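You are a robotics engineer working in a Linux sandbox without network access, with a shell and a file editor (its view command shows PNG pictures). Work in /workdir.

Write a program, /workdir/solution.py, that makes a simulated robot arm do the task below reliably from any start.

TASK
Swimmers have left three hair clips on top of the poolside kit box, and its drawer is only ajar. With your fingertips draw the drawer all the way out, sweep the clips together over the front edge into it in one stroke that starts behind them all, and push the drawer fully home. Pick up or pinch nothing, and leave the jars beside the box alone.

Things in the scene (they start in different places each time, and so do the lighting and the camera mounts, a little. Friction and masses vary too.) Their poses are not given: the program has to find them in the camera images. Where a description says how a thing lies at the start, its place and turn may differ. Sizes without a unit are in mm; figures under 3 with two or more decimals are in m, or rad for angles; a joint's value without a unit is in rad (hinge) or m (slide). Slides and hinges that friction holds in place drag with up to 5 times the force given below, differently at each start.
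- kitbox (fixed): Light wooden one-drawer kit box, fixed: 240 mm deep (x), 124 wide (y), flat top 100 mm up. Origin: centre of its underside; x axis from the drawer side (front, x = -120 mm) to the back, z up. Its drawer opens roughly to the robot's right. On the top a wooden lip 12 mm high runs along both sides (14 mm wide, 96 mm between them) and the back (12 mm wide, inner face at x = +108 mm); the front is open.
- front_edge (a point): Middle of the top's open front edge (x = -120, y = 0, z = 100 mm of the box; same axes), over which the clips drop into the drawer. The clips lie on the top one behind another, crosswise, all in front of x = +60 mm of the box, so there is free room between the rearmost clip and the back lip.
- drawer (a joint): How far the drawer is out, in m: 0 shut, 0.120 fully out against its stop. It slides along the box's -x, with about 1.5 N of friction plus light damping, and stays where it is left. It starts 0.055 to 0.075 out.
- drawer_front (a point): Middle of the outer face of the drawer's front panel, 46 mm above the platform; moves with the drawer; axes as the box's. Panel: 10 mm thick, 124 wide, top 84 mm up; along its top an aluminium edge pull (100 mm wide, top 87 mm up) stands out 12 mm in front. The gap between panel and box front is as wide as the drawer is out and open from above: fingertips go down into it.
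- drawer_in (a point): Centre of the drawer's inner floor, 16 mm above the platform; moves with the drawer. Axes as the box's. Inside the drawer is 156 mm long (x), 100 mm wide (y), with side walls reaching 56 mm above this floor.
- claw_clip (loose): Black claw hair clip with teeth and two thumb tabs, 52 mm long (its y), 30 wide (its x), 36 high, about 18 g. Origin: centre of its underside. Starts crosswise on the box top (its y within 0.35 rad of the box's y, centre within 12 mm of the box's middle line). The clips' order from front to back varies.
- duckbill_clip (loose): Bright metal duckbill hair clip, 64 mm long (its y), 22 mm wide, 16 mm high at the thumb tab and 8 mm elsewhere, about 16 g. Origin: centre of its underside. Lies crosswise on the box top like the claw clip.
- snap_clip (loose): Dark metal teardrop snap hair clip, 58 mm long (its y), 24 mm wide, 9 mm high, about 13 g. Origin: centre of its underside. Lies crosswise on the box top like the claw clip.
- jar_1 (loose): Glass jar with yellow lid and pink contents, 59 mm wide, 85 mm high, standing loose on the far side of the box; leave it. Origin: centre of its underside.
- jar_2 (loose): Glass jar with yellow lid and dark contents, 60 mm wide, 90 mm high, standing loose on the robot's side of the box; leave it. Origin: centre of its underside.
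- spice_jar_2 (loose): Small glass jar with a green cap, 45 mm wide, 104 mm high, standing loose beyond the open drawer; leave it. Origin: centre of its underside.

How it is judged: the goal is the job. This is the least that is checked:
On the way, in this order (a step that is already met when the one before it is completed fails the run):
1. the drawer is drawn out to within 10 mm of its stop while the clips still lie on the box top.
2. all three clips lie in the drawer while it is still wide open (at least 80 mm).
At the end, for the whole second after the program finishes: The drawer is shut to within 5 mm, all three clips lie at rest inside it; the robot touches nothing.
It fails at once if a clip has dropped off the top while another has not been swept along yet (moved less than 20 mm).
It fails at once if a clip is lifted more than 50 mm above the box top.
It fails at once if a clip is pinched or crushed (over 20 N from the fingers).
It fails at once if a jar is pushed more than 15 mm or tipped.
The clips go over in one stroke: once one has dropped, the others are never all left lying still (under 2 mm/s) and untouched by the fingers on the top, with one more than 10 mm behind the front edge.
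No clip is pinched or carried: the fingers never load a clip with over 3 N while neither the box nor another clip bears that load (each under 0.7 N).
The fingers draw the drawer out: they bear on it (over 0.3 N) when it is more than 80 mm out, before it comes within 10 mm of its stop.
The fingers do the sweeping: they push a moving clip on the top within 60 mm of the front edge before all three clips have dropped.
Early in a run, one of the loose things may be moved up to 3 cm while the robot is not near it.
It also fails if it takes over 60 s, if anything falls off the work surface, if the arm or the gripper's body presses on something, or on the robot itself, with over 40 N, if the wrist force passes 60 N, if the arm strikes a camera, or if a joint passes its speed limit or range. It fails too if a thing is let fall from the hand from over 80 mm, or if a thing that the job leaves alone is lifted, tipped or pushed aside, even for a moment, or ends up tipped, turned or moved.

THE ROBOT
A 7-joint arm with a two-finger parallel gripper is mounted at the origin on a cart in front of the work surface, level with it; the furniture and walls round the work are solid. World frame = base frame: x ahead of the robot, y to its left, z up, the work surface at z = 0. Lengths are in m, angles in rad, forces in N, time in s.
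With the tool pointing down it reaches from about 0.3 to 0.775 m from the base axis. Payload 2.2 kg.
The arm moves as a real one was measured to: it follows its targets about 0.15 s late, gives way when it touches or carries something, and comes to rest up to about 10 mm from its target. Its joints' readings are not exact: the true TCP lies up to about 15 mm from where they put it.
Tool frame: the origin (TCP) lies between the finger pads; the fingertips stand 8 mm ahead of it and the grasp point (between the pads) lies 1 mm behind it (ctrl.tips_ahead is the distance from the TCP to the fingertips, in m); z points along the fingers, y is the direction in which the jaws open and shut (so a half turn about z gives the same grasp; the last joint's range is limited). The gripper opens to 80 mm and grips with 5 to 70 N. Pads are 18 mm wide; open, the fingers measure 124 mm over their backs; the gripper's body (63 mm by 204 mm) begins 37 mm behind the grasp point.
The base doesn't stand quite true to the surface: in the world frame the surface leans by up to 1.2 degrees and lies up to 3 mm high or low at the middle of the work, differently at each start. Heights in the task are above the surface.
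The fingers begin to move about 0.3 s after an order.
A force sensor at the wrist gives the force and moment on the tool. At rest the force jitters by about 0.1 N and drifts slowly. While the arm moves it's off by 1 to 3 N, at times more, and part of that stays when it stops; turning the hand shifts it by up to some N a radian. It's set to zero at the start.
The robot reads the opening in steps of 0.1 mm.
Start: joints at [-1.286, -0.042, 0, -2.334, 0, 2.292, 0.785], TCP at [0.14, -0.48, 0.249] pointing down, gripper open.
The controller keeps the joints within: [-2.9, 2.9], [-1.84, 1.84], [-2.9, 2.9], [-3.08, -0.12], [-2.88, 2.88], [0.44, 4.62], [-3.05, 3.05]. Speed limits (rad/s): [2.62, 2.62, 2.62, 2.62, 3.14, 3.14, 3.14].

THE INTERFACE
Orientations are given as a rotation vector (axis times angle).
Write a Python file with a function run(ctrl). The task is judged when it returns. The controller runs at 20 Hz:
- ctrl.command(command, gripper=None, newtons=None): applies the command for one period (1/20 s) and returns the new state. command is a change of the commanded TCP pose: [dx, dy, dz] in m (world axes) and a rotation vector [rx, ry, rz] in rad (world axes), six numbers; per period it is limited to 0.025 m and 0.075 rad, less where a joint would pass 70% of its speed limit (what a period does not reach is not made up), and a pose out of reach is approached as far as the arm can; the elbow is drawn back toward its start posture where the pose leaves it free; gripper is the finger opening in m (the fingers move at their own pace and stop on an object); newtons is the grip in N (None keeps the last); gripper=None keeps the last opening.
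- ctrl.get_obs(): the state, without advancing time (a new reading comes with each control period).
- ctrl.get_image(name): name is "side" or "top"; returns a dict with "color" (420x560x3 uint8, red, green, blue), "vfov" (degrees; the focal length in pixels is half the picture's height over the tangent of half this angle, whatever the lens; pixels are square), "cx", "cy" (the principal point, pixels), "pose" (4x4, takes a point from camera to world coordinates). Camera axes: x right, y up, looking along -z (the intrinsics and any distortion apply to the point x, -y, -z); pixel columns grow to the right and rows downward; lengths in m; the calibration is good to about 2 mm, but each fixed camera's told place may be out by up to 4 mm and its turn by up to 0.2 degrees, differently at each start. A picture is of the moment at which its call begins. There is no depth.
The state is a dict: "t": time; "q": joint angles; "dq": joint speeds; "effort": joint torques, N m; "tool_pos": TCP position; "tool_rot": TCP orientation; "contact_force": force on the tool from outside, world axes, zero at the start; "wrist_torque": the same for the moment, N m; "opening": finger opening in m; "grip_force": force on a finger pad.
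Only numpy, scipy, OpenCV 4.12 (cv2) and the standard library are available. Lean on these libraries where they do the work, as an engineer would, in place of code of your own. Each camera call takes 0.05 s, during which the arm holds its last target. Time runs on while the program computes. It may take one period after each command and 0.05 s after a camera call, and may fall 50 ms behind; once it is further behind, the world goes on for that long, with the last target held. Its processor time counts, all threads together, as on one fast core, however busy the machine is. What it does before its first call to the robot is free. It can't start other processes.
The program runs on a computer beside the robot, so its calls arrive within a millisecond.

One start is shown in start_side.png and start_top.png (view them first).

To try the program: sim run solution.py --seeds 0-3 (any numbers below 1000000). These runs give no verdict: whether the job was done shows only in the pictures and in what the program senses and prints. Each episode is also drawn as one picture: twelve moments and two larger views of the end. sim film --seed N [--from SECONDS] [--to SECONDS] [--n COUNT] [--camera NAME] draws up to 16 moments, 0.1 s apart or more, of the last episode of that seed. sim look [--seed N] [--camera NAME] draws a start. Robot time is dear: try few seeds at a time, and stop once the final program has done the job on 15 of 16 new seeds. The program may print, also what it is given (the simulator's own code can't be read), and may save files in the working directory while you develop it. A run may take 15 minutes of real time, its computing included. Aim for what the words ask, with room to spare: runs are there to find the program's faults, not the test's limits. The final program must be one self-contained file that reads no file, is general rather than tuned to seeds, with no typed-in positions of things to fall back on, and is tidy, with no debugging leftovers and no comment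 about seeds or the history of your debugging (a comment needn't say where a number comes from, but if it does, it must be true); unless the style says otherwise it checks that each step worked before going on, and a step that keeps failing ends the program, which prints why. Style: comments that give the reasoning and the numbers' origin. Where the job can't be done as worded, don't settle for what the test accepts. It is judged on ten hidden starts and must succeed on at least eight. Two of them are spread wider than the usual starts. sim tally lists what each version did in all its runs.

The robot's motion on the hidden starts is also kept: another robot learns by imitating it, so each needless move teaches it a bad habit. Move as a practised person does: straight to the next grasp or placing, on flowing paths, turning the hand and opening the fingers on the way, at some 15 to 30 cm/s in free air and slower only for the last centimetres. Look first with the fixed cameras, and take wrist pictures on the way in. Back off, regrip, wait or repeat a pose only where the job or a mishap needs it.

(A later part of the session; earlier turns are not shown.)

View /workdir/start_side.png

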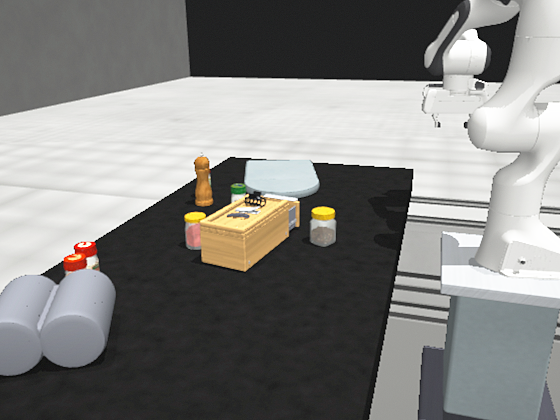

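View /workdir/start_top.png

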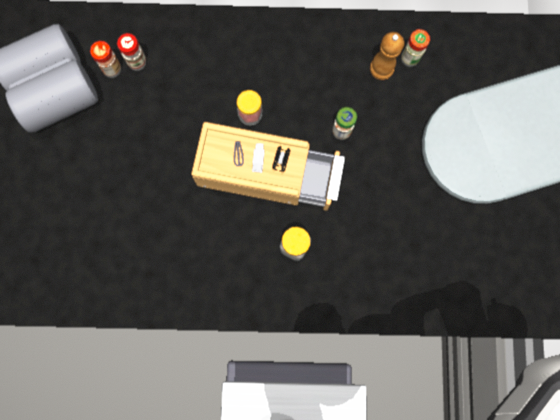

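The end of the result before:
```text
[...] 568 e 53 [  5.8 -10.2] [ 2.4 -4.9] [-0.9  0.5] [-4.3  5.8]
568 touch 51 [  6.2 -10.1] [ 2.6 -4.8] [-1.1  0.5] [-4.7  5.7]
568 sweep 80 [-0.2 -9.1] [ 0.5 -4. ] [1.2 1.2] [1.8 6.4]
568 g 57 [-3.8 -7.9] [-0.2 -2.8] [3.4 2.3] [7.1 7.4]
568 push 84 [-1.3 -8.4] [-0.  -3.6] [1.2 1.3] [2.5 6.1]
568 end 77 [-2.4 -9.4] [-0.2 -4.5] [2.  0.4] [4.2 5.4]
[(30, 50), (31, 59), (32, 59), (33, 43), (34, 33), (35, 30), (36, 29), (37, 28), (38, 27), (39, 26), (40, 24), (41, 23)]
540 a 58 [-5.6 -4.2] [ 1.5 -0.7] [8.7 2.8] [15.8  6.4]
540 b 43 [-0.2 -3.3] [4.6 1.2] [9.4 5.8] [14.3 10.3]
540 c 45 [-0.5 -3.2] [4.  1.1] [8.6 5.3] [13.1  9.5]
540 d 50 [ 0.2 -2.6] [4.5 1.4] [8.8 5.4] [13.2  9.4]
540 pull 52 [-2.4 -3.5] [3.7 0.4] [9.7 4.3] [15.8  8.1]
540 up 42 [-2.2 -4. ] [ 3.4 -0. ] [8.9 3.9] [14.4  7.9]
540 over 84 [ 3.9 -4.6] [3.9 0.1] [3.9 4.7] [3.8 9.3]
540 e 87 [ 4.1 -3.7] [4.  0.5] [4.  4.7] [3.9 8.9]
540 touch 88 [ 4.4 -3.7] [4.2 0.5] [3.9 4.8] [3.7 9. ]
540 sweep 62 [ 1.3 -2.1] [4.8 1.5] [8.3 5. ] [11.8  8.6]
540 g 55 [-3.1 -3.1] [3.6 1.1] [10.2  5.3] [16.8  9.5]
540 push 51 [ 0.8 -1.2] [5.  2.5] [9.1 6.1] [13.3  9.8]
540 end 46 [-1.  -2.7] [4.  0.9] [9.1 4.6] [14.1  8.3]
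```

```bash
cd /workdir; cat > solution.py <<'E'
"""Draw the kit box's drawer out, sweep the hair clips into it and push it home.

The hand points down with its jaws across the box and keeps one narrow opening
for the whole job: the two fingers serve as hook, broom and pusher and never
close on anything. All paths are paths of the point between the fingertips, in
the box's frame (x towards the back, z up, metres).

The joint readings can be 15 mm out, which is more than the job allows. So the
hand is located in the same pictures as the box, and the result is sharpened by
the contacts the job makes anyway: the drawer's stop and the box top.
"""
import cv2
import numpy as np
from scipy import ndimage
from scipy.optimize import least_squares
from scipy.spatial.transform import Rotation

# The box, from the task's description.
FRONT_X = -0.120
BACK_LIP_X = 0.108
TOP_Z = 0.100
BOX_CORNERS = np.array([[x, y, z] for x in (-0.120, 0.120)
                        for y in (-0.062, 0.062) for z in (0.0, 0.112)])
TRAVEL = 0.120
PULL_X = FRONT_X - 0.010 - 0.012  # outer edge of the pull when shut: panel + overhang
PULL_Z = 0.087
CLIPS_END_X = 0.060               # the clips start in front of this

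# The hand.
FINGER_HALF = 0.009  # half the pads' 18 mm width, which lies along the box
# A fingertip is 15 mm thick (measured in pictures). At this opening the gap
# between the fingers and those to the lips (96 mm apart) are each 22 mm, the
# narrowest clip's width, so a clip has no easy way past.
OPENING = 0.022

# Fingertip heights.
# 17 mm below the pull's top; the gripper's body, 46 mm above the tips, then
# clears the lips (112 mm) and the tallest jar (104 mm).
HOOK_Z = 0.070
CRUISE_Z = 0.165  # 29 mm above the claw clip on the top
HOP_Z = 0.110     # 23 mm above the pull

# Speeds (m/s) and acceleration (m/s^2): brisk in free air, slow only just before a hard stop.
FREE, NEAR, SLIDE, CREEP = 0.28, 0.15, 0.11, 0.04
ACCEL = 0.8
PERIOD = 0.05
LAG = 0.15  # the arm follows its targets this late

# Forces (N).
PRESS = 4.0   # on the top while sweeping; just above the moving sensor's 1 to 3 N error
BUMP = 8.0    # where no contact is expected
JAM = 22.0    # about three times the stiffest drawer's 7.5 N, far below the 60 N limit

TRIES = 3


class Failure(Exception):
    """A step that could not be done; the message says why."""


# ---------------------------------------------------------------- geometry

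class Box:
    """The box's frame in the world."""

    def __init__(self, x, y, yaw):
        self.origin = np.array([x, y, 0.0])
        self.axes = Rotation.from_euler("z", yaw).as_matrix()

    def to_world(self, points):
        return np.asarray(points) @ self.axes.T + self.origin

    def from_world(self, points):
        return (np.asarray(points) - self.origin) @ self.axes


class Camera:
    """A fixed pinhole camera, with its picture of the scene before the arm moved."""

    def __init__(self, shot):
        self.first = shot["color"]
        self.focal = self.first.shape[0] / 2 / np.tan(np.radians(shot["vfov"]) / 2)
        self.centre = np.array([shot["cx"], shot["cy"]], float)
        self.axes = shot["pose"][:3, :3] * [1, -1, -1]
        self.pos = shot["pose"][:3, 3]

    def project(self, points):
        local = (np.asarray(points) - self.pos) @ self.axes
        return self.centre + self.focal * local[..., :2] / local[..., 2:]

    def on_plane(self, pixels, z):
        rays = np.c_[(pixels - self.centre) / self.focal, np.ones(len(pixels))] @ self.axes.T
        return self.pos + rays * (z - self.pos[2]) / rays[:, 2:]

    def sensitivity(self, point, box):
        """Pixels that a world point moves per metre along each of the box's axes (2x3)."""
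        return (self.project(point + 1e-3 * box.axes.T) - self.project(point)).T / 1e-3


def sample(image, pixels):
    return cv2.remap(image, pixels.astype(np.float32), None, cv2.INTER_LINEAR)


def plan_view(camera, image, box, xs, ys, z):
    """The picture resampled on a level grid in the box's frame (rows: ys, columns: xs)."""
    x, y = np.meshgrid(xs, ys)
    return sample(image, camera.project(box.to_world(np.dstack([x, y, np.full_like(x, z)]))))


# ---------------------------------------------------------------- seeing the box and the clips

def warmth(rgb):
    """Red minus blue: high on wood, lit or shaded, and near zero on table, metal and robot."""
    return rgb[..., 0].astype(np.float32) - rgb[..., 2]


def outline(corners):
    """Corners, sides and outward normals of the convex outline of some pixels."""
    hull = corners[cv2.convexHull(corners.astype(np.float32), returnPoints=False)[:, 0]]
    sides = np.roll(hull, -1, axis=0) - hull
    return hull, sides, sides[:, ::-1] * [1, -1] / np.linalg.norm(sides, axis=1, keepdims=True)


def fit_outline(rgb, corners_at, guess):
    """Adjust the parameters of corners_at() until the box's outline lies on the wood's edge."""
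    wood = warmth(rgb)
    for reach in (8, 3):  # pixels searched to either side: coarse, then fine
        steps = np.arange(-reach, reach + 0.1, 0.25)
        edge, count = [], 0
        for start, side, normal in zip(*outline(corners_at(guess))):
            along = np.linspace(0.1, 0.9, max(2, int(np.linalg.norm(side) / 2)))
            points = start + along[:, None] * side
            across = points[:, None] + steps[:, None] * normal
            fall = sample(wood, across - normal) - sample(wood, across + normal)
            best = across[np.arange(len(points)), fall.argmax(axis=1)]
            edge.append(best[fall.max(axis=1) > 20])  # well above the pixel noise
            count += len(points)
        edge = np.vstack(edge)
        if len(edge) < count / 3:
            raise Failure("the box's outline does not show in the picture")

        def misses(params):
            hull, _, normals = outline(corners_at(params))
            return (edge @ normals.T - (hull * normals).sum(axis=1)).max(axis=1)

        # The robust loss ignores stretches where a jar or the drawer adjoins the box.
        fit = least_squares(misses, guess, loss="cauchy", f_scale=0.7, x_scale="jac")
        guess = fit.x
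    if np.median(np.abs(fit.fun)) > 1.5:
        raise Failure("the wooden thing in the picture does not have the box's shape")
    return guess


def find_box(top):
    """The box is the largest bright, pale orange patch (the jars' lids are more saturated)."""
    wood = cv2.inRange(cv2.cvtColor(top.first, cv2.COLOR_RGB2HSV), (10, 30, 130), (34, 165, 255))
    wood = cv2.morphologyEx(wood, cv2.MORPH_OPEN, np.ones((3, 3)))
    patches, _ = cv2.findContours(wood, cv2.RETR_EXTERNAL, cv2.CHAIN_APPROX_NONE)
    if not patches:
        raise Failure("no box in the top picture")
    rim = top.on_plane(max(patches, key=cv2.contourArea)[:, 0], TOP_Z)
    (x, y), (length, width), angle = cv2.minAreaRect(rim[:, :2].astype(np.float32))
    # The drawer opens to the robot's right, so the box's x axis points left: 0 < yaw < pi.
    yaw = np.radians(angle + (0 if length > width else 90)) % np.pi
    return Box(*fit_outline(top.first, lambda p: top.project(Box(*p).to_world(BOX_CORNERS)),
                            [x, y, yaw]))


def align_to_box(side, box):
    """Shift the side camera's model onto the box, so that its mounting error cancels."""
    corners = side.project(box.to_world(BOX_CORNERS))
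    side.centre += fit_outline(side.first, lambda shift: corners + shift, [0.0, 0.0])


def drawer_out(top, rgb, box):
    """How far the drawer is out: where the bright pull ends against the dark table."""
    outs = np.arange(-0.010, TRAVEL + 0.020, 0.001)
    strip = plan_view(top, rgb, box, PULL_X - outs, np.linspace(-0.04, 0.04, 21), PULL_Z)
    light = np.median(strip.min(axis=2), axis=0)
    fall = -ndimage.gaussian_filter1d(light, 2, order=1, mode="nearest")
    # A lit drawer floor ends in an edge too, so take the outermost strong one.
    peaks = (fall == ndimage.maximum_filter1d(fall, 11)) & (fall > max(0.4 * fall.max(), 4))
    if not peaks.any():
        raise Failure("the drawer's pull does not show in the top picture")
    return outs[peaks][-1]


def clips_on_top(top, rgb, box):
    """(x of rear edge, y of middle) of whatever lies on the box top, rearmost first."""
    xs = np.arange(FRONT_X + 0.006, BACK_LIP_X - 0.004, 0.001)
    ys = np.arange(-0.046, 0.0565, 0.001)  # out onto the lip on the robot's side
    wood = warmth(plan_view(top, rgb, box, xs, ys, TOP_Z))
    # Shade leaves the wood about two thirds of its warmth; a clip leaves less than half.
    marks = (wood < 0.5 * np.percentile(wood, 70)).astype(np.uint8)
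    marks = cv2.morphologyEx(marks, cv2.MORPH_CLOSE, np.ones((5, 5)))  # joins teeth and wires
    clips = []
    for left, first, width, height, area in cv2.connectedComponentsWithStats(marks)[2][1:]:
        is_arm = first + height == len(ys)  # only the arm reaches in over the lip
        if area > 80 and not is_arm:        # mm^2; the wiry snap clip covers several times this
            clips.append((xs[left + width - 1], ys[first + height // 2]))
    return sorted(clips, reverse=True)


# ---------------------------------------------------------------- seeing the hand

def hand_parts(opening):
    """The hand as convex blocks in the tool frame: (corners, is it a black pad).

    Each block joins two sections (z, half width in x, y from, y to), in mm. The
    sizes were fitted to side pictures of the hand.
    """
    def block(*sections):
        return 1e-3 * np.array([[x, y, z] for z, half, *ys in sections
                                for y in ys for x in (-half, half)])

    finger = [(block((8, 9, 0, 8), (-7, 9, 0, 8)), True),
              (block((8, 8, 8, 15), (-7, 8, 8, 15)), False),
              (block((-7, 8, 8, 15), (-27, 10, 12, 26)), False),
              (block((-27, 10, 12, 26), (-40, 10, 12, 26)), False)]
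    body = (block((-38, 17, -97, 97), (-100, 25, -97, 97)), False)
    return [body] + [((corners + [0, opening / 2, 0]) * [1, sign, 1], is_pad)
                     for sign in (-1, 1) for corners, is_pad in finger]


def hand_shift(side, rgb, obs):
    """Pixels by which the hand is seen away from where the joints put it, or None.

    The white hand can vanish against the floor and the black pads against the
    table, so a drawing of both is laid over the first picture and slid about
    until the result looks most like the present picture.
    """
    width, height, reach, fine = 110, 50, 11, 4  # window and search range (px), oversampling
    turn, tcp = Rotation.from_rotvec(obs["tool_rot"]), obs["tool_pos"]
    corner = np.round(side.project(tcp)).astype(int) - [width // 2, 32]
    window = np.s_[corner[1]:corner[1] + height, corner[0]:corner[0] + width]
    seen, behind = rgb[window].astype(np.float32), side.first[window].astype(np.float32)
    if seen.shape[:2] != (height, width):
        return None

    size = (width + 2 * reach, height + 2 * reach)
    drawing = np.zeros((size[1] * fine, size[0] * fine, 2), np.uint8)  # white parts, pads
    parts = [(turn.apply(corners) + tcp, is_pad) for corners, is_pad in hand_parts(obs["opening"])]
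    parts.sort(key=lambda part: -np.linalg.norm((part[0].mean(axis=0) - side.pos)[:2]))
    for corners, is_pad in parts:
        pixels = (side.project(corners) - corner + reach + 0.5) * fine - 0.5
        cv2.fillConvexPoly(drawing, cv2.convexHull(np.round(pixels).astype(np.int32)),
                           (0, 255) if is_pad else (255, 0))
    drawing = cv2.resize(drawing.astype(np.float32) / 255, size, interpolation=cv2.INTER_AREA)
    white, pads = np.dsplit(cv2.GaussianBlur(drawing, (0, 0), 0.6), 2)
    # The hand's colour in this light is read off its body; the pads are a quarter as bright.
    colour = np.median(seen[4:15, width // 2 - 15:width // 2 + 16], axis=(0, 1))
    paint, clear = (white + 0.25 * pads) * colour, 1 - white - pads

    span = range(2 * reach + 1)
    cost = np.array([[np.abs(paint[j:j + height, i:i + width] - seen
                             + clear[j:j + height, i:i + width] * behind).mean()
                      for i in span] for j in span])
    j, i = np.unravel_index(cost.argmin(), cost.shape)
    if max(abs(i - reach), abs(j - reach)) == reach or cost[j, i] >= np.abs(behind - seen).mean():
        return None

    def vertex(before, at, after):
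        return (before - after) / (2 * (before - 2 * at + after))

    return reach - np.array([i + vertex(*cost[j, i - 1:i + 2]), j + vertex(*cost[j - 1:j + 2, i])])


def cap_shift(top, rgb, obs):
    """(cap's place by the joints, pixels by which it is seen away from there or None).

    From above the arm hides the fingers, but the wrist's dark round cap shows in
    its white rim. Measured in pictures: radius 32 mm, on the tool's axis 290 mm
    behind the TCP.
    """
    turn = Rotation.from_rotvec(obs["tool_rot"])
    cap = obs["tool_pos"] + turn.apply([0, 0, -0.290])
    angles = np.linspace(0, 2 * np.pi, 40, endpoint=False)
    circle = turn.apply(np.c_[np.cos(angles), np.sin(angles), 0 * angles])
    steps = np.arange(-14, 14.1, 0.5)
    shifts = np.dstack(np.meshgrid(steps, steps)).reshape(-1, 1, 2)
    light = rgb.min(axis=2).astype(np.float32)
    inside, outside = (sample(light, top.project(cap + radius * circle) + shifts)
                       for radius in (0.030, 0.034))
    contrast = np.median(outside - inside, axis=1)
    return cap, (shifts[contrast.argmax(), 0] if contrast.max() > 15 else None)


# ---------------------------------------------------------------- moving

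def plan(start, speed, legs):
    """Times and points of a flowing path from start, entered at the given speed.

    Each leg is (point, top speed on the way to it, how far from it the corner is
    rounded). The path ends at rest.
    """
    corners = np.array([start] + [leg[0] for leg in legs], float)
    points, limits = [corners[:1]], [[speed]]
    blend = np.linspace(0, 1, 21)[1:, None]
    for k, (_, top_speed, rounding) in enumerate(legs, 1):
        here, corner = points[-1][-1], corners[k]
        back, ahead = here - corner, corners[min(k + 1, len(legs))] - corner
        to_back, to_ahead = np.linalg.norm(back) + 1e-9, np.linalg.norm(ahead) + 1e-9
        enter = corner + back * min(rounding / to_back, 0.9)
        points.append(np.linspace(here, enter, int(to_back / 0.002) + 3)[1:])
        limits.append(np.full(len(points[-1]), top_speed))
        if rounding:
            leave = corner + ahead * min(rounding / to_ahead, 0.6)
            points.append((1 - blend) ** 2 * enter + 2 * blend * (1 - blend) * corner
                          + blend ** 2 * leave)
            limits.append(np.linspace(top_speed, legs[k][1], len(blend)))
    points, speeds = np.vstack(points), np.concatenate(limits)
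    steps = np.diff(points, axis=0)
    lengths = np.linalg.norm(steps, axis=1) + 1e-9
    bends = np.linalg.norm(np.diff(steps / lengths[:, None], axis=0), axis=1) / lengths[1:]
    speeds[1:-1] = np.minimum(speeds[1:-1], np.sqrt(ACCEL / (bends + 1e-9)))
    speeds[-1] = 0.0
    for k, length in enumerate(lengths):
        speeds[k + 1] = min(speeds[k + 1], np.sqrt(speeds[k] ** 2 + 2 * ACCEL * length))
    for k, length in reversed(list(enumerate(lengths))):
        speeds[k] = min(speeds[k], np.sqrt(speeds[k + 1] ** 2 + 2 * ACCEL * length))
    return np.r_[0, np.cumsum(2 * lengths / (speeds[:-1] + speeds[1:]))], points


def point_at(t, times, points):
    return np.array([np.interp(t, times, column) for column in np.transpose(points)])


class Arm:
    """Steers the true fingertips along paths in the box's frame."""

    def __init__(self, ctrl, box):
        self.ctrl, self.box = ctrl, box
        self.obs = ctrl.get_obs()
        self.clues = {}
        self.error = np.zeros(3)       # true fingertips minus where the joints put them
        self.aim = self.reading        # where the fingertips should be
        self.trim = np.zeros(3)        # added to the aim to get them there
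        self.servo = np.ones(3)        # axes on which the trim adapts: those free of contact
        self.sent = self.aim.copy()
        self.past_times, self.past_aims = [self.obs["t"]], [self.aim]
        self.rest_force = np.zeros(3)
        # Fingers down and jaws across the box; the hand turns there on its first way in.
        self.turn_left = (Rotation.from_matrix(box.axes * [-1, 1, -1])
                          * Rotation.from_rotvec(self.obs["tool_rot"]).inv()).as_rotvec()
        self.turn_speed = 0.0

    @property
    def reading(self):
        ahead = Rotation.from_rotvec(self.obs["tool_rot"]).apply([0, 0, self.ctrl.tips_ahead])
        return self.box.from_world(self.obs["tool_pos"] + ahead)

    @property
    def tips(self):
        return self.reading + self.error

    @property
    def force(self):
        return self.obs["contact_force"] @ self.box.axes - self.rest_force

    def learn(self, source, rows, values, accuracy):
        """Record that rows @ error = values, and estimate the error from all latest clues."""
        self.clues[source] = np.c_[np.atleast_2d(rows), values] / accuracy
        prior = np.c_[np.eye(3), np.zeros(3)] / 0.010
        system = np.vstack([prior, *self.clues.values()])
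        self.error = np.linalg.lstsq(system[:, :3], system[:, 3], rcond=None)[0]

    def touched(self, axis, where):
        """A contact has shown the fingertips to be at `where` on one axis."""
        self.learn(axis, np.eye(3)[axis], [where - self.reading[axis]], 0.0003)

    def picture(self, name):
        """A picture and the state at its moment."""
        then, rgb = self.obs, self.ctrl.get_image(name)["color"]
        self.obs = self.ctrl.get_obs()
        return rgb, then

    def step(self, aim):
        """One control period towards aim."""
        # Joint friction leaves the arm up to 10 mm short. The trim integrates that away,
        # with any change of the error; a gain of 0.2 is stable with three periods' lag.
        due = point_at(self.obs["t"] - LAG, self.past_times[-20:], self.past_aims[-20:])
        self.trim += 0.2 * self.servo * (due - self.tips)
        self.trim = np.clip(self.trim, -self.error - 0.015, -self.error + 0.015)
        move = aim + self.trim - self.sent
        move *= min(1.0, 0.024 / (np.linalg.norm(move) + 1e-9))  # the controller takes 25 mm
        # The turn eases in and out, at up to 0.04 rad per period (about half the limit).
        angle = np.linalg.norm(self.turn_left)
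        self.turn_speed = min(self.turn_speed + 0.004, 0.04, 0.2 * angle)
        turn = self.turn_left * self.turn_speed / (angle + 1e-9)
        self.obs = self.ctrl.command(np.r_[self.box.axes @ move, turn], gripper=OPENING)
        self.aim, self.sent, self.turn_left = aim, self.sent + move, self.turn_left - turn
        self.past_times.append(self.obs["t"])
        self.past_aims.append(aim)

    def follow(self, legs, speed=0.0):
        """Follow plan()'s path, yielding each period so that the caller can watch or stop.

        The path runs by the clock, so a picture taken on the way does not check the motion.
        """
        times, points = plan(self.aim, speed, legs)
        start = self.obs["t"]
        while self.obs["t"] - start < times[-1] + LAG:
            self.step(point_at(self.obs["t"] - start + PERIOD, times, points))
            yield

    def go(self, legs):
        for _ in self.follow(legs):
            pass


# ---------------------------------------------------------------- the job

class Job:
    def __init__(self, ctrl):
        self.top, self.side = Camera(ctrl.get_image("top")), Camera(ctrl.get_image("side"))
        self.box = find_box(self.top)
        align_to_box(self.side, self.box)
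        self.out = drawer_out(self.top, self.top.first, self.box)
        self.clips = clips_on_top(self.top, self.top.first, self.box)
        if not self.clips:
            raise Failure("no clips seen on the box top")
        self.arm = Arm(ctrl, self.box)

    def look_at_fingers(self):
        """The side camera gives the fingers' height and their place across the box."""
        rgb, obs = self.arm.picture("side")
        shift = hand_shift(self.side, rgb, obs)
        if shift is not None:
            self.arm.learn("side", self.side.sensitivity(obs["tool_pos"], self.box), shift, 0.5)
        return shift is not None

    def look_at_wrist(self):
        """The top camera adds the place along the box, less surely: the cap is far from the tips."""
        cap, shift = cap_shift(self.top, *self.arm.picture("top"))
        if shift is not None:
            self.arm.learn("top", self.top.sensitivity(cap, self.box), shift, 2.0)

    def slide_drawer(self, path, end_x, direction):
        """Go on along a path until the drawer stops the fingers; True if that is near end_x.

        The drawer's friction varies fivefold, so its end is told by the fingers
        standing still under load while their target moves on, not by force alone.
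        """
        arm = self.arm
        arm.servo[0] = 0
        trail = []
        for _ in path:
            trail.append(arm.tips[0])
            load = -direction * arm.force[0]
            near_end = abs(trail[-1] - end_x) < 0.015
            stalled = len(trail) > 2 and abs(trail[-1] - trail[-3]) < 0.0007
            if near_end and stalled and load > 6.0:
                return True
            if load > JAM:
                return near_end
        return False

    def let_go(self, direction):
        """The leg that takes the load off the drawer before the fingers rise, so they don't drag."""
        self.arm.servo[0] = 1
        return self.arm.tips + [-direction * 0.020, 0, 0], NEAR, 0.012

    def open_drawer(self):
        """Dip the fingertips into the gap behind the panel and draw it out to its stop."""
        arm = self.arm
        stop_x = FRONT_X - TRAVEL + FINGER_HALF
        gap_x = FRONT_X - self.out / 2
        lead_in = []
        for _ in range(TRIES):
            # The target runs 35 mm past the stop: the arm gives about 1.3 mm per newton.
            path = arm.follow(lead_in + [((gap_x, 0, CRUISE_Z + 0.015), FREE, 0.07),
                                         ((gap_x, 0, HOOK_Z), NEAR, 0.012),
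                                         ((stop_x - 0.002, 0, HOOK_Z), SLIDE, 0),
                                         ((stop_x - 0.035, 0, HOOK_Z), CREEP, 0)])
            if not self.enter_gap(path, gap_x):
                # Landed beside the gap; the height tells whether on the box or on the pull.
                on_box = arm.tips[2] > (TOP_Z + PULL_Z) / 2
                gap_x += -0.012 if on_box else 0.012
                lead_in = []
            elif self.slide_drawer(path, stop_x, -1):
                arm.touched(0, stop_x)
                return
            else:
                gap_x = min(arm.tips[0] + 0.020, gap_x)
                lead_in = [self.let_go(-1)]
        raise Failure("the drawer could not be drawn out to its stop")

    def enter_gap(self, path, gap_x):
        """Locate the hand on the way in and go down; False if the fingers land on something."""
        arm = self.arm
        located = wrist_seen = False
        for _ in path:
            # 14 cm out, the error is already much as at the gap, with time left to correct it.
            distance = np.linalg.norm(arm.tips - [gap_x, 0, TOP_Z])
            if distance < 0.14 and not located:
                located = self.look_at_fingers()
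                if not located and distance < 0.04:
                    raise Failure("the hand could not be located in the side picture")
            elif located and not wrist_seen:
                self.look_at_wrist()
                wrist_seen = True
            if arm.force[2] > BUMP:
                return False
            if located and arm.tips[2] < HOOK_Z + 0.008:
                return True
        return False

    def set_down_behind_clips(self, lead_in):
        """Arc over the clips and feel for the top between the rearmost one and the back lip."""
        arm = self.arm
        for _ in range(TRIES):
            rear_x, rear_y = self.clips[0]
            x = (max(rear_x, CLIPS_END_X - 0.010) + BACK_LIP_X) / 2
            # Between the rear clip's middle and the box's, which the other clips lie around.
            y = np.clip(0.6 * rear_y, -0.012, 0.012)
            rise = (min(arm.tips[0] + 0.035, x - 0.005), 0, CRUISE_Z)
            looked, free_forces = False, []
            for _ in arm.follow(lead_in + [(rise, FREE, 0.05),
                                           ((x, y, CRUISE_Z), FREE, 0.025),
                                           ((x, y, TOP_Z + 0.006), NEAR, 0),
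                                           ((x, y, TOP_Z - 0.020), CREEP, 0)]):
                if not looked and arm.tips[0] > x - 0.05:
                    self.look_at_fingers()
                    looked = True
                if arm.tips[2] > TOP_Z + 0.020:
                    # Zero the sensor on the way, since it shifts as the arm moves.
                    free_forces.append(arm.force + arm.rest_force)
                    arm.rest_force = np.median(free_forces[-15:], axis=0)
                elif arm.force[2] > 3.0:
                    break
            # A lip or a clip would stop the fingers at least 8 mm too high.
            if arm.force[2] > 3.0 and arm.tips[2] < TOP_Z + 0.007:
                arm.touched(2, TOP_Z)
                return
            lead_in = [(arm.tips + [0, 0, 0.040], NEAR, 0.015)]
        raise Failure("the fingers did not find the box top behind the clips")

    def stroke(self):
        """Sweep to the front edge, the fingertips gliding on the top.

        The flat clips are 8 mm high and the top may lean by half of that along
        the stroke, so its height is followed by feel.
        """
        arm = self.arm
        arm.servo[:] = 0, 1, 0
        arm.aim[2] = TOP_Z
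        arm.trim[2] = -arm.error[2] - 0.003  # the arm presses with about 1.5 N per mm
        for _ in arm.follow([((FRONT_X - 0.070, arm.aim[1], TOP_Z), SLIDE, 0)]):
            if arm.tips[0] > FRONT_X + 0.010:
                arm.trim[2] += 0.00012 * np.clip(arm.force[2] - PRESS, -4, 4)
                if arm.force[2] > PRESS / 2:
                    arm.touched(2, TOP_Z)
            if arm.tips[0] < FRONT_X:  # the fingers' front is 9 mm past the edge
                arm.servo[:] = 1
                return
            if arm.force[0] > JAM:
                break
        raise Failure("the sweep was blocked on the box top")

    def sweep_clips(self):
        """Sweep, and carry on over the pull; returns the path that goes on to shut the drawer."""
        arm = self.arm
        # A clip may have been moved since the first look; the rear of the top is in view now.
        self.clips = clips_on_top(self.top, arm.picture("top")[0], self.box) or self.clips
        lead_in = [self.let_go(-1)]
        outside_x = PULL_X - TRAVEL - FINGER_HALF - 0.020
        for _ in range(TRIES):
            self.set_down_behind_clips(lead_in)
            self.stroke()
            path = arm.follow([((arm.aim[0] - 0.040, arm.aim[1], HOP_Z), NEAR, 0.02),
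                               ((outside_x, 0, HOP_Z), FREE, 0.02),
                               ((outside_x, 0, HOOK_Z), NEAR, 0.012)] + self.closing_legs(), SLIDE)
            for _ in path:
                if np.linalg.norm(arm.force) > JAM:
                    raise Failure("the fingers struck something on the way round the drawer")
                if arm.tips[0] < PULL_X - TRAVEL and arm.tips[2] < PULL_Z + 0.008:
                    break
            self.clips = clips_on_top(self.top, arm.picture("top")[0], self.box)
            if not self.clips:
                return path
            print("A clip stayed on the top: sweeping again.")
            lead_in = [((outside_x, 0, HOP_Z + 0.020), NEAR, 0.02)]
        raise Failure("a clip keeps staying on the box top")

    @staticmethod
    def closing_legs():
        home_x = PULL_X - FINGER_HALF
        return [((home_x + 0.002, 0, HOOK_Z), SLIDE, 0), ((home_x + 0.035, 0, HOOK_Z), CREEP, 0)]

    def close_drawer(self, path):
        """Push on the pull until the drawer is home, then draw back clear of it."""
        arm = self.arm
        home_x = PULL_X - FINGER_HALF
        for _ in range(TRIES):
            stopped = self.slide_drawer(path, home_x, +1)
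            # The outer stop fixed x to about a millimetre, so this measures what is left open.
            left_open = home_x - arm.tips[0]
            if stopped and left_open < 0.003:
                arm.go([self.let_go(+1), (arm.tips + [-0.030, 0, 0.060], NEAR, 0)])
                return
            # Easing off lets a clip that has wedged fall flat.
            back, speed, _ = self.let_go(+1)
            arm.go([(back, speed, 0)])
            path = arm.follow(self.closing_legs())
        raise Failure(f"the drawer jams {left_open * 1e3:.0f} mm short of home")


def run(ctrl):
    try:
        job = Job(ctrl)
        job.open_drawer()
        job.close_drawer(job.sweep_clips())
        print("Done: the top is clear and the drawer is home.")
    except Failure as failure:
        print(f"Stopped: {failure}.")
E
cat > v.py <<'E'
from solution import *
import pickle,time,glob
np.set_printoptions(precision=4,suppress=True,linewidth=200)
D=[pickle.load(open(f'data/s{i}.pkl','rb')) for i in range(12)]
o=[]
for d in D:
    t=time.time()
    top=Camera(d['top']);side=Camera(d['side']);box=find_box(top);c0=side.centre.copy();align_to_box(side,box)
    print(box.origin[:2],np.arctan2(box.axes[1,0],box.axes[0,0]).round(3),(side.centre-c0).round(1),drawer_out(top,top.first,box).round(3),(np.array(clips_on_top(top,top.first,box))*1e3).round().tolist(),round(time.time()-t,3))
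    c=side.project(box.to_world(BOX_CORNERS)); m=c.mean(0).astype(int)-[65,50]
    v=cv2.resize(side.first[m[1]:m[1]+100,m[0]:m[0]+130,::-1],None,fx=4,fy=4,interpolation=cv2.INTER_CUBIC)
    cv2.polylines(v,[((outline(c)[0]-m+.5)*4-.5).round().astype(np.int32)],True,(0,0,255));o.append(v)
cv2.imwrite('pics/z.png',np.vstack([np.hstack(o[r*3:r*3+3]) for r in range(4)]))
for f in('568','540'):
    d=pickle.load(open(f'data/e1_{f}.pkl','rb'));top=Camera(d['top']);side=Camera(d['side']);box=find_box(top)
    for tag,n,o,im in d['shots']:
        if n=='top': print(tag,cap_shift(top,im,o)[1],(np.array(clips_on_top(top,im,box))*1e3).round().tolist(), drawer_out(top,im,box).round(3) if tag in('over','e') else '')
        else: print('   ',hand_shift(side,im,o),end=' ')
E
python3 v.py
```

View /workdir/pics/z.png

```text
[0.5683 0.0452] 1.23 [1.4 0.5] 0.07 [[44.0, -12.0], [-1.0, 8.0], [-42.0, 11.0]] 0.019
[0.5394 0.0468] 1.884 [-0.1 -3. ] 0.067 [[38.0, 6.0], [-8.0, -12.0], [-53.0, -4.0]] 0.015
[0.5742 0.0713] 1.281 [-0.5  0.8] 0.058 [[46.0, 4.0], [0.0, 1.0], [-56.0, 5.0]] 0.019
[0.4537 0.1171] 1.63 [-0.1 -0.6] 0.071 [[45.0, 2.0], [-5.0, -8.0], [-56.0, -19.0]] 0.014
[0.5208 0.2152] 1.275 [-0.7 -1.7] 0.062 [[41.0, 9.0], [-5.0, 2.0], [-46.0, -2.0]] 0.014
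[0.4977 0.091 ] 1.416 [ 0.5 -1.9] 0.056 [[38.0, 3.0], [-2.0, 9.0], [-52.0, -1.0]] 0.013
[0.544  0.1057] 1.485 [ 0.8 -2. ] 0.065 [[42.0, 10.0], [-1.0, -12.0], [-53.0, -1.0]] 0.015
[0.4883 0.1093] 1.375 [ 1.1 -2.3] 0.066 [[46.0, -1.0], [-1.0, 1.0], [-59.0, 4.0]] 0.016
[0.4442 0.1172] 1.774 [ 1.3 -1. ] 0.066 [[42.0, -6.0], [-8.0, -1.0], [-59.0, -2.0]] 0.015
[ 0.5059 -0.0087] 1.763 [0.9 1.3] 0.059 [[34.0, 8.0], [-4.0, -1.0], [-49.0, 9.0]] 0.014
[0.4953 0.001 ] 1.319 [ 0.1 -0.9] 0.06 [[42.0, 7.0], [-4.0, 9.0], [-54.0, -9.0]] 0.014
[0.6179 0.0419] 1.245 [-5.  -1.7] 0.065 [[49.0, -10.0], [-5.0, 2.0], [-55.0, 11.0]] 0.015
    [0.3288 3.9945] a [-1.5 -1. ] [[45.0, -12.0], [-1.0, 8.0], [-43.0, 11.0]] 
    [0.6996 3.972 ] b [-1.  -0.5] [[45.0, -12.0]] 
    [0.7832 4.2954] c [-1.5 -0.5] [[45.0, -12.0], [-1.0, 8.0]] 
    [0.6307 3.6882] d [-1.  0.] [[45.0, -12.0], [-1.0, 8.0]] 
    [0.7113 3.8349] pull [-2.  0.] [[45.0, -12.0], [-1.0, 8.0], [-43.0, 11.0]] 
    [0.6297 3.978 ] up [-1.5 -0.5] [[45.0, -12.0], [-1.0, 8.0], [-43.0, 11.0]] 
    [1.6646 5.8692] over [0.5 0. ] [[-44.0, 11.0]] 0.121
    [1.8625 5.5869] e [0.5 0. ] [[-44.0, 11.0]] 0.121
    [1.6496 5.4448] touch [0.5 0. ] [[-43.0, 11.0]] 
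    [0.7594 4.1611] sweep [-1.  0.] [] 
    [0.5269 4.1228] g [-2.  0.] [] 
    [0.6572 3.6261] push [-1.  0.] [[-111.0, -20.0]] 
    [0.7205 4.0245] end [-1.5 -0.5] [] 
    [0.5389 1.7995] a [-4.   3.5] [[38.0, 7.0], [-7.0, -13.0], [-52.0, -3.0]] 
    [0.9048 1.7327] b [-3.5  3.5] [[38.0, 7.0]] 
    [1.1391 1.6643] c [-3.5  3.5] [[38.0, 7.0]] 
    [1.2527 0.8929] d [-3.5  3.5] [[38.0, 8.0]] 
    [0.9317 1.4604] pull [-4.   3.5] [[38.0, 7.0], [-7.0, -13.0], [-52.0, -3.0]] 
    [0.9104 2.0221] up [-4.   3.5] [[38.0, 7.0], [-7.0, -12.0]] 
    [1.8958 1.7511] over [-1.5  2.5] [[-7.0, -13.0], [-52.0, -4.0]] 0.121
    [1.9761 1.8742] e [-1.5  3. ] [[-7.0, -13.0], [-52.0, -4.0]] 0.121
    [1.9105 1.6524] touch [-1.5  2.5] [[-7.0, -13.0], [-52.0, -4.0]] 
    [1.2043 1.8982] sweep [-3.5  3.5] [] 
    [0.95   1.6236] g [-4.   3.5] [] 
    [1.3132 1.9832] push [-3.   3.5] [] 
    [0.8845 1.8665] end [-4.   3.5] []
```

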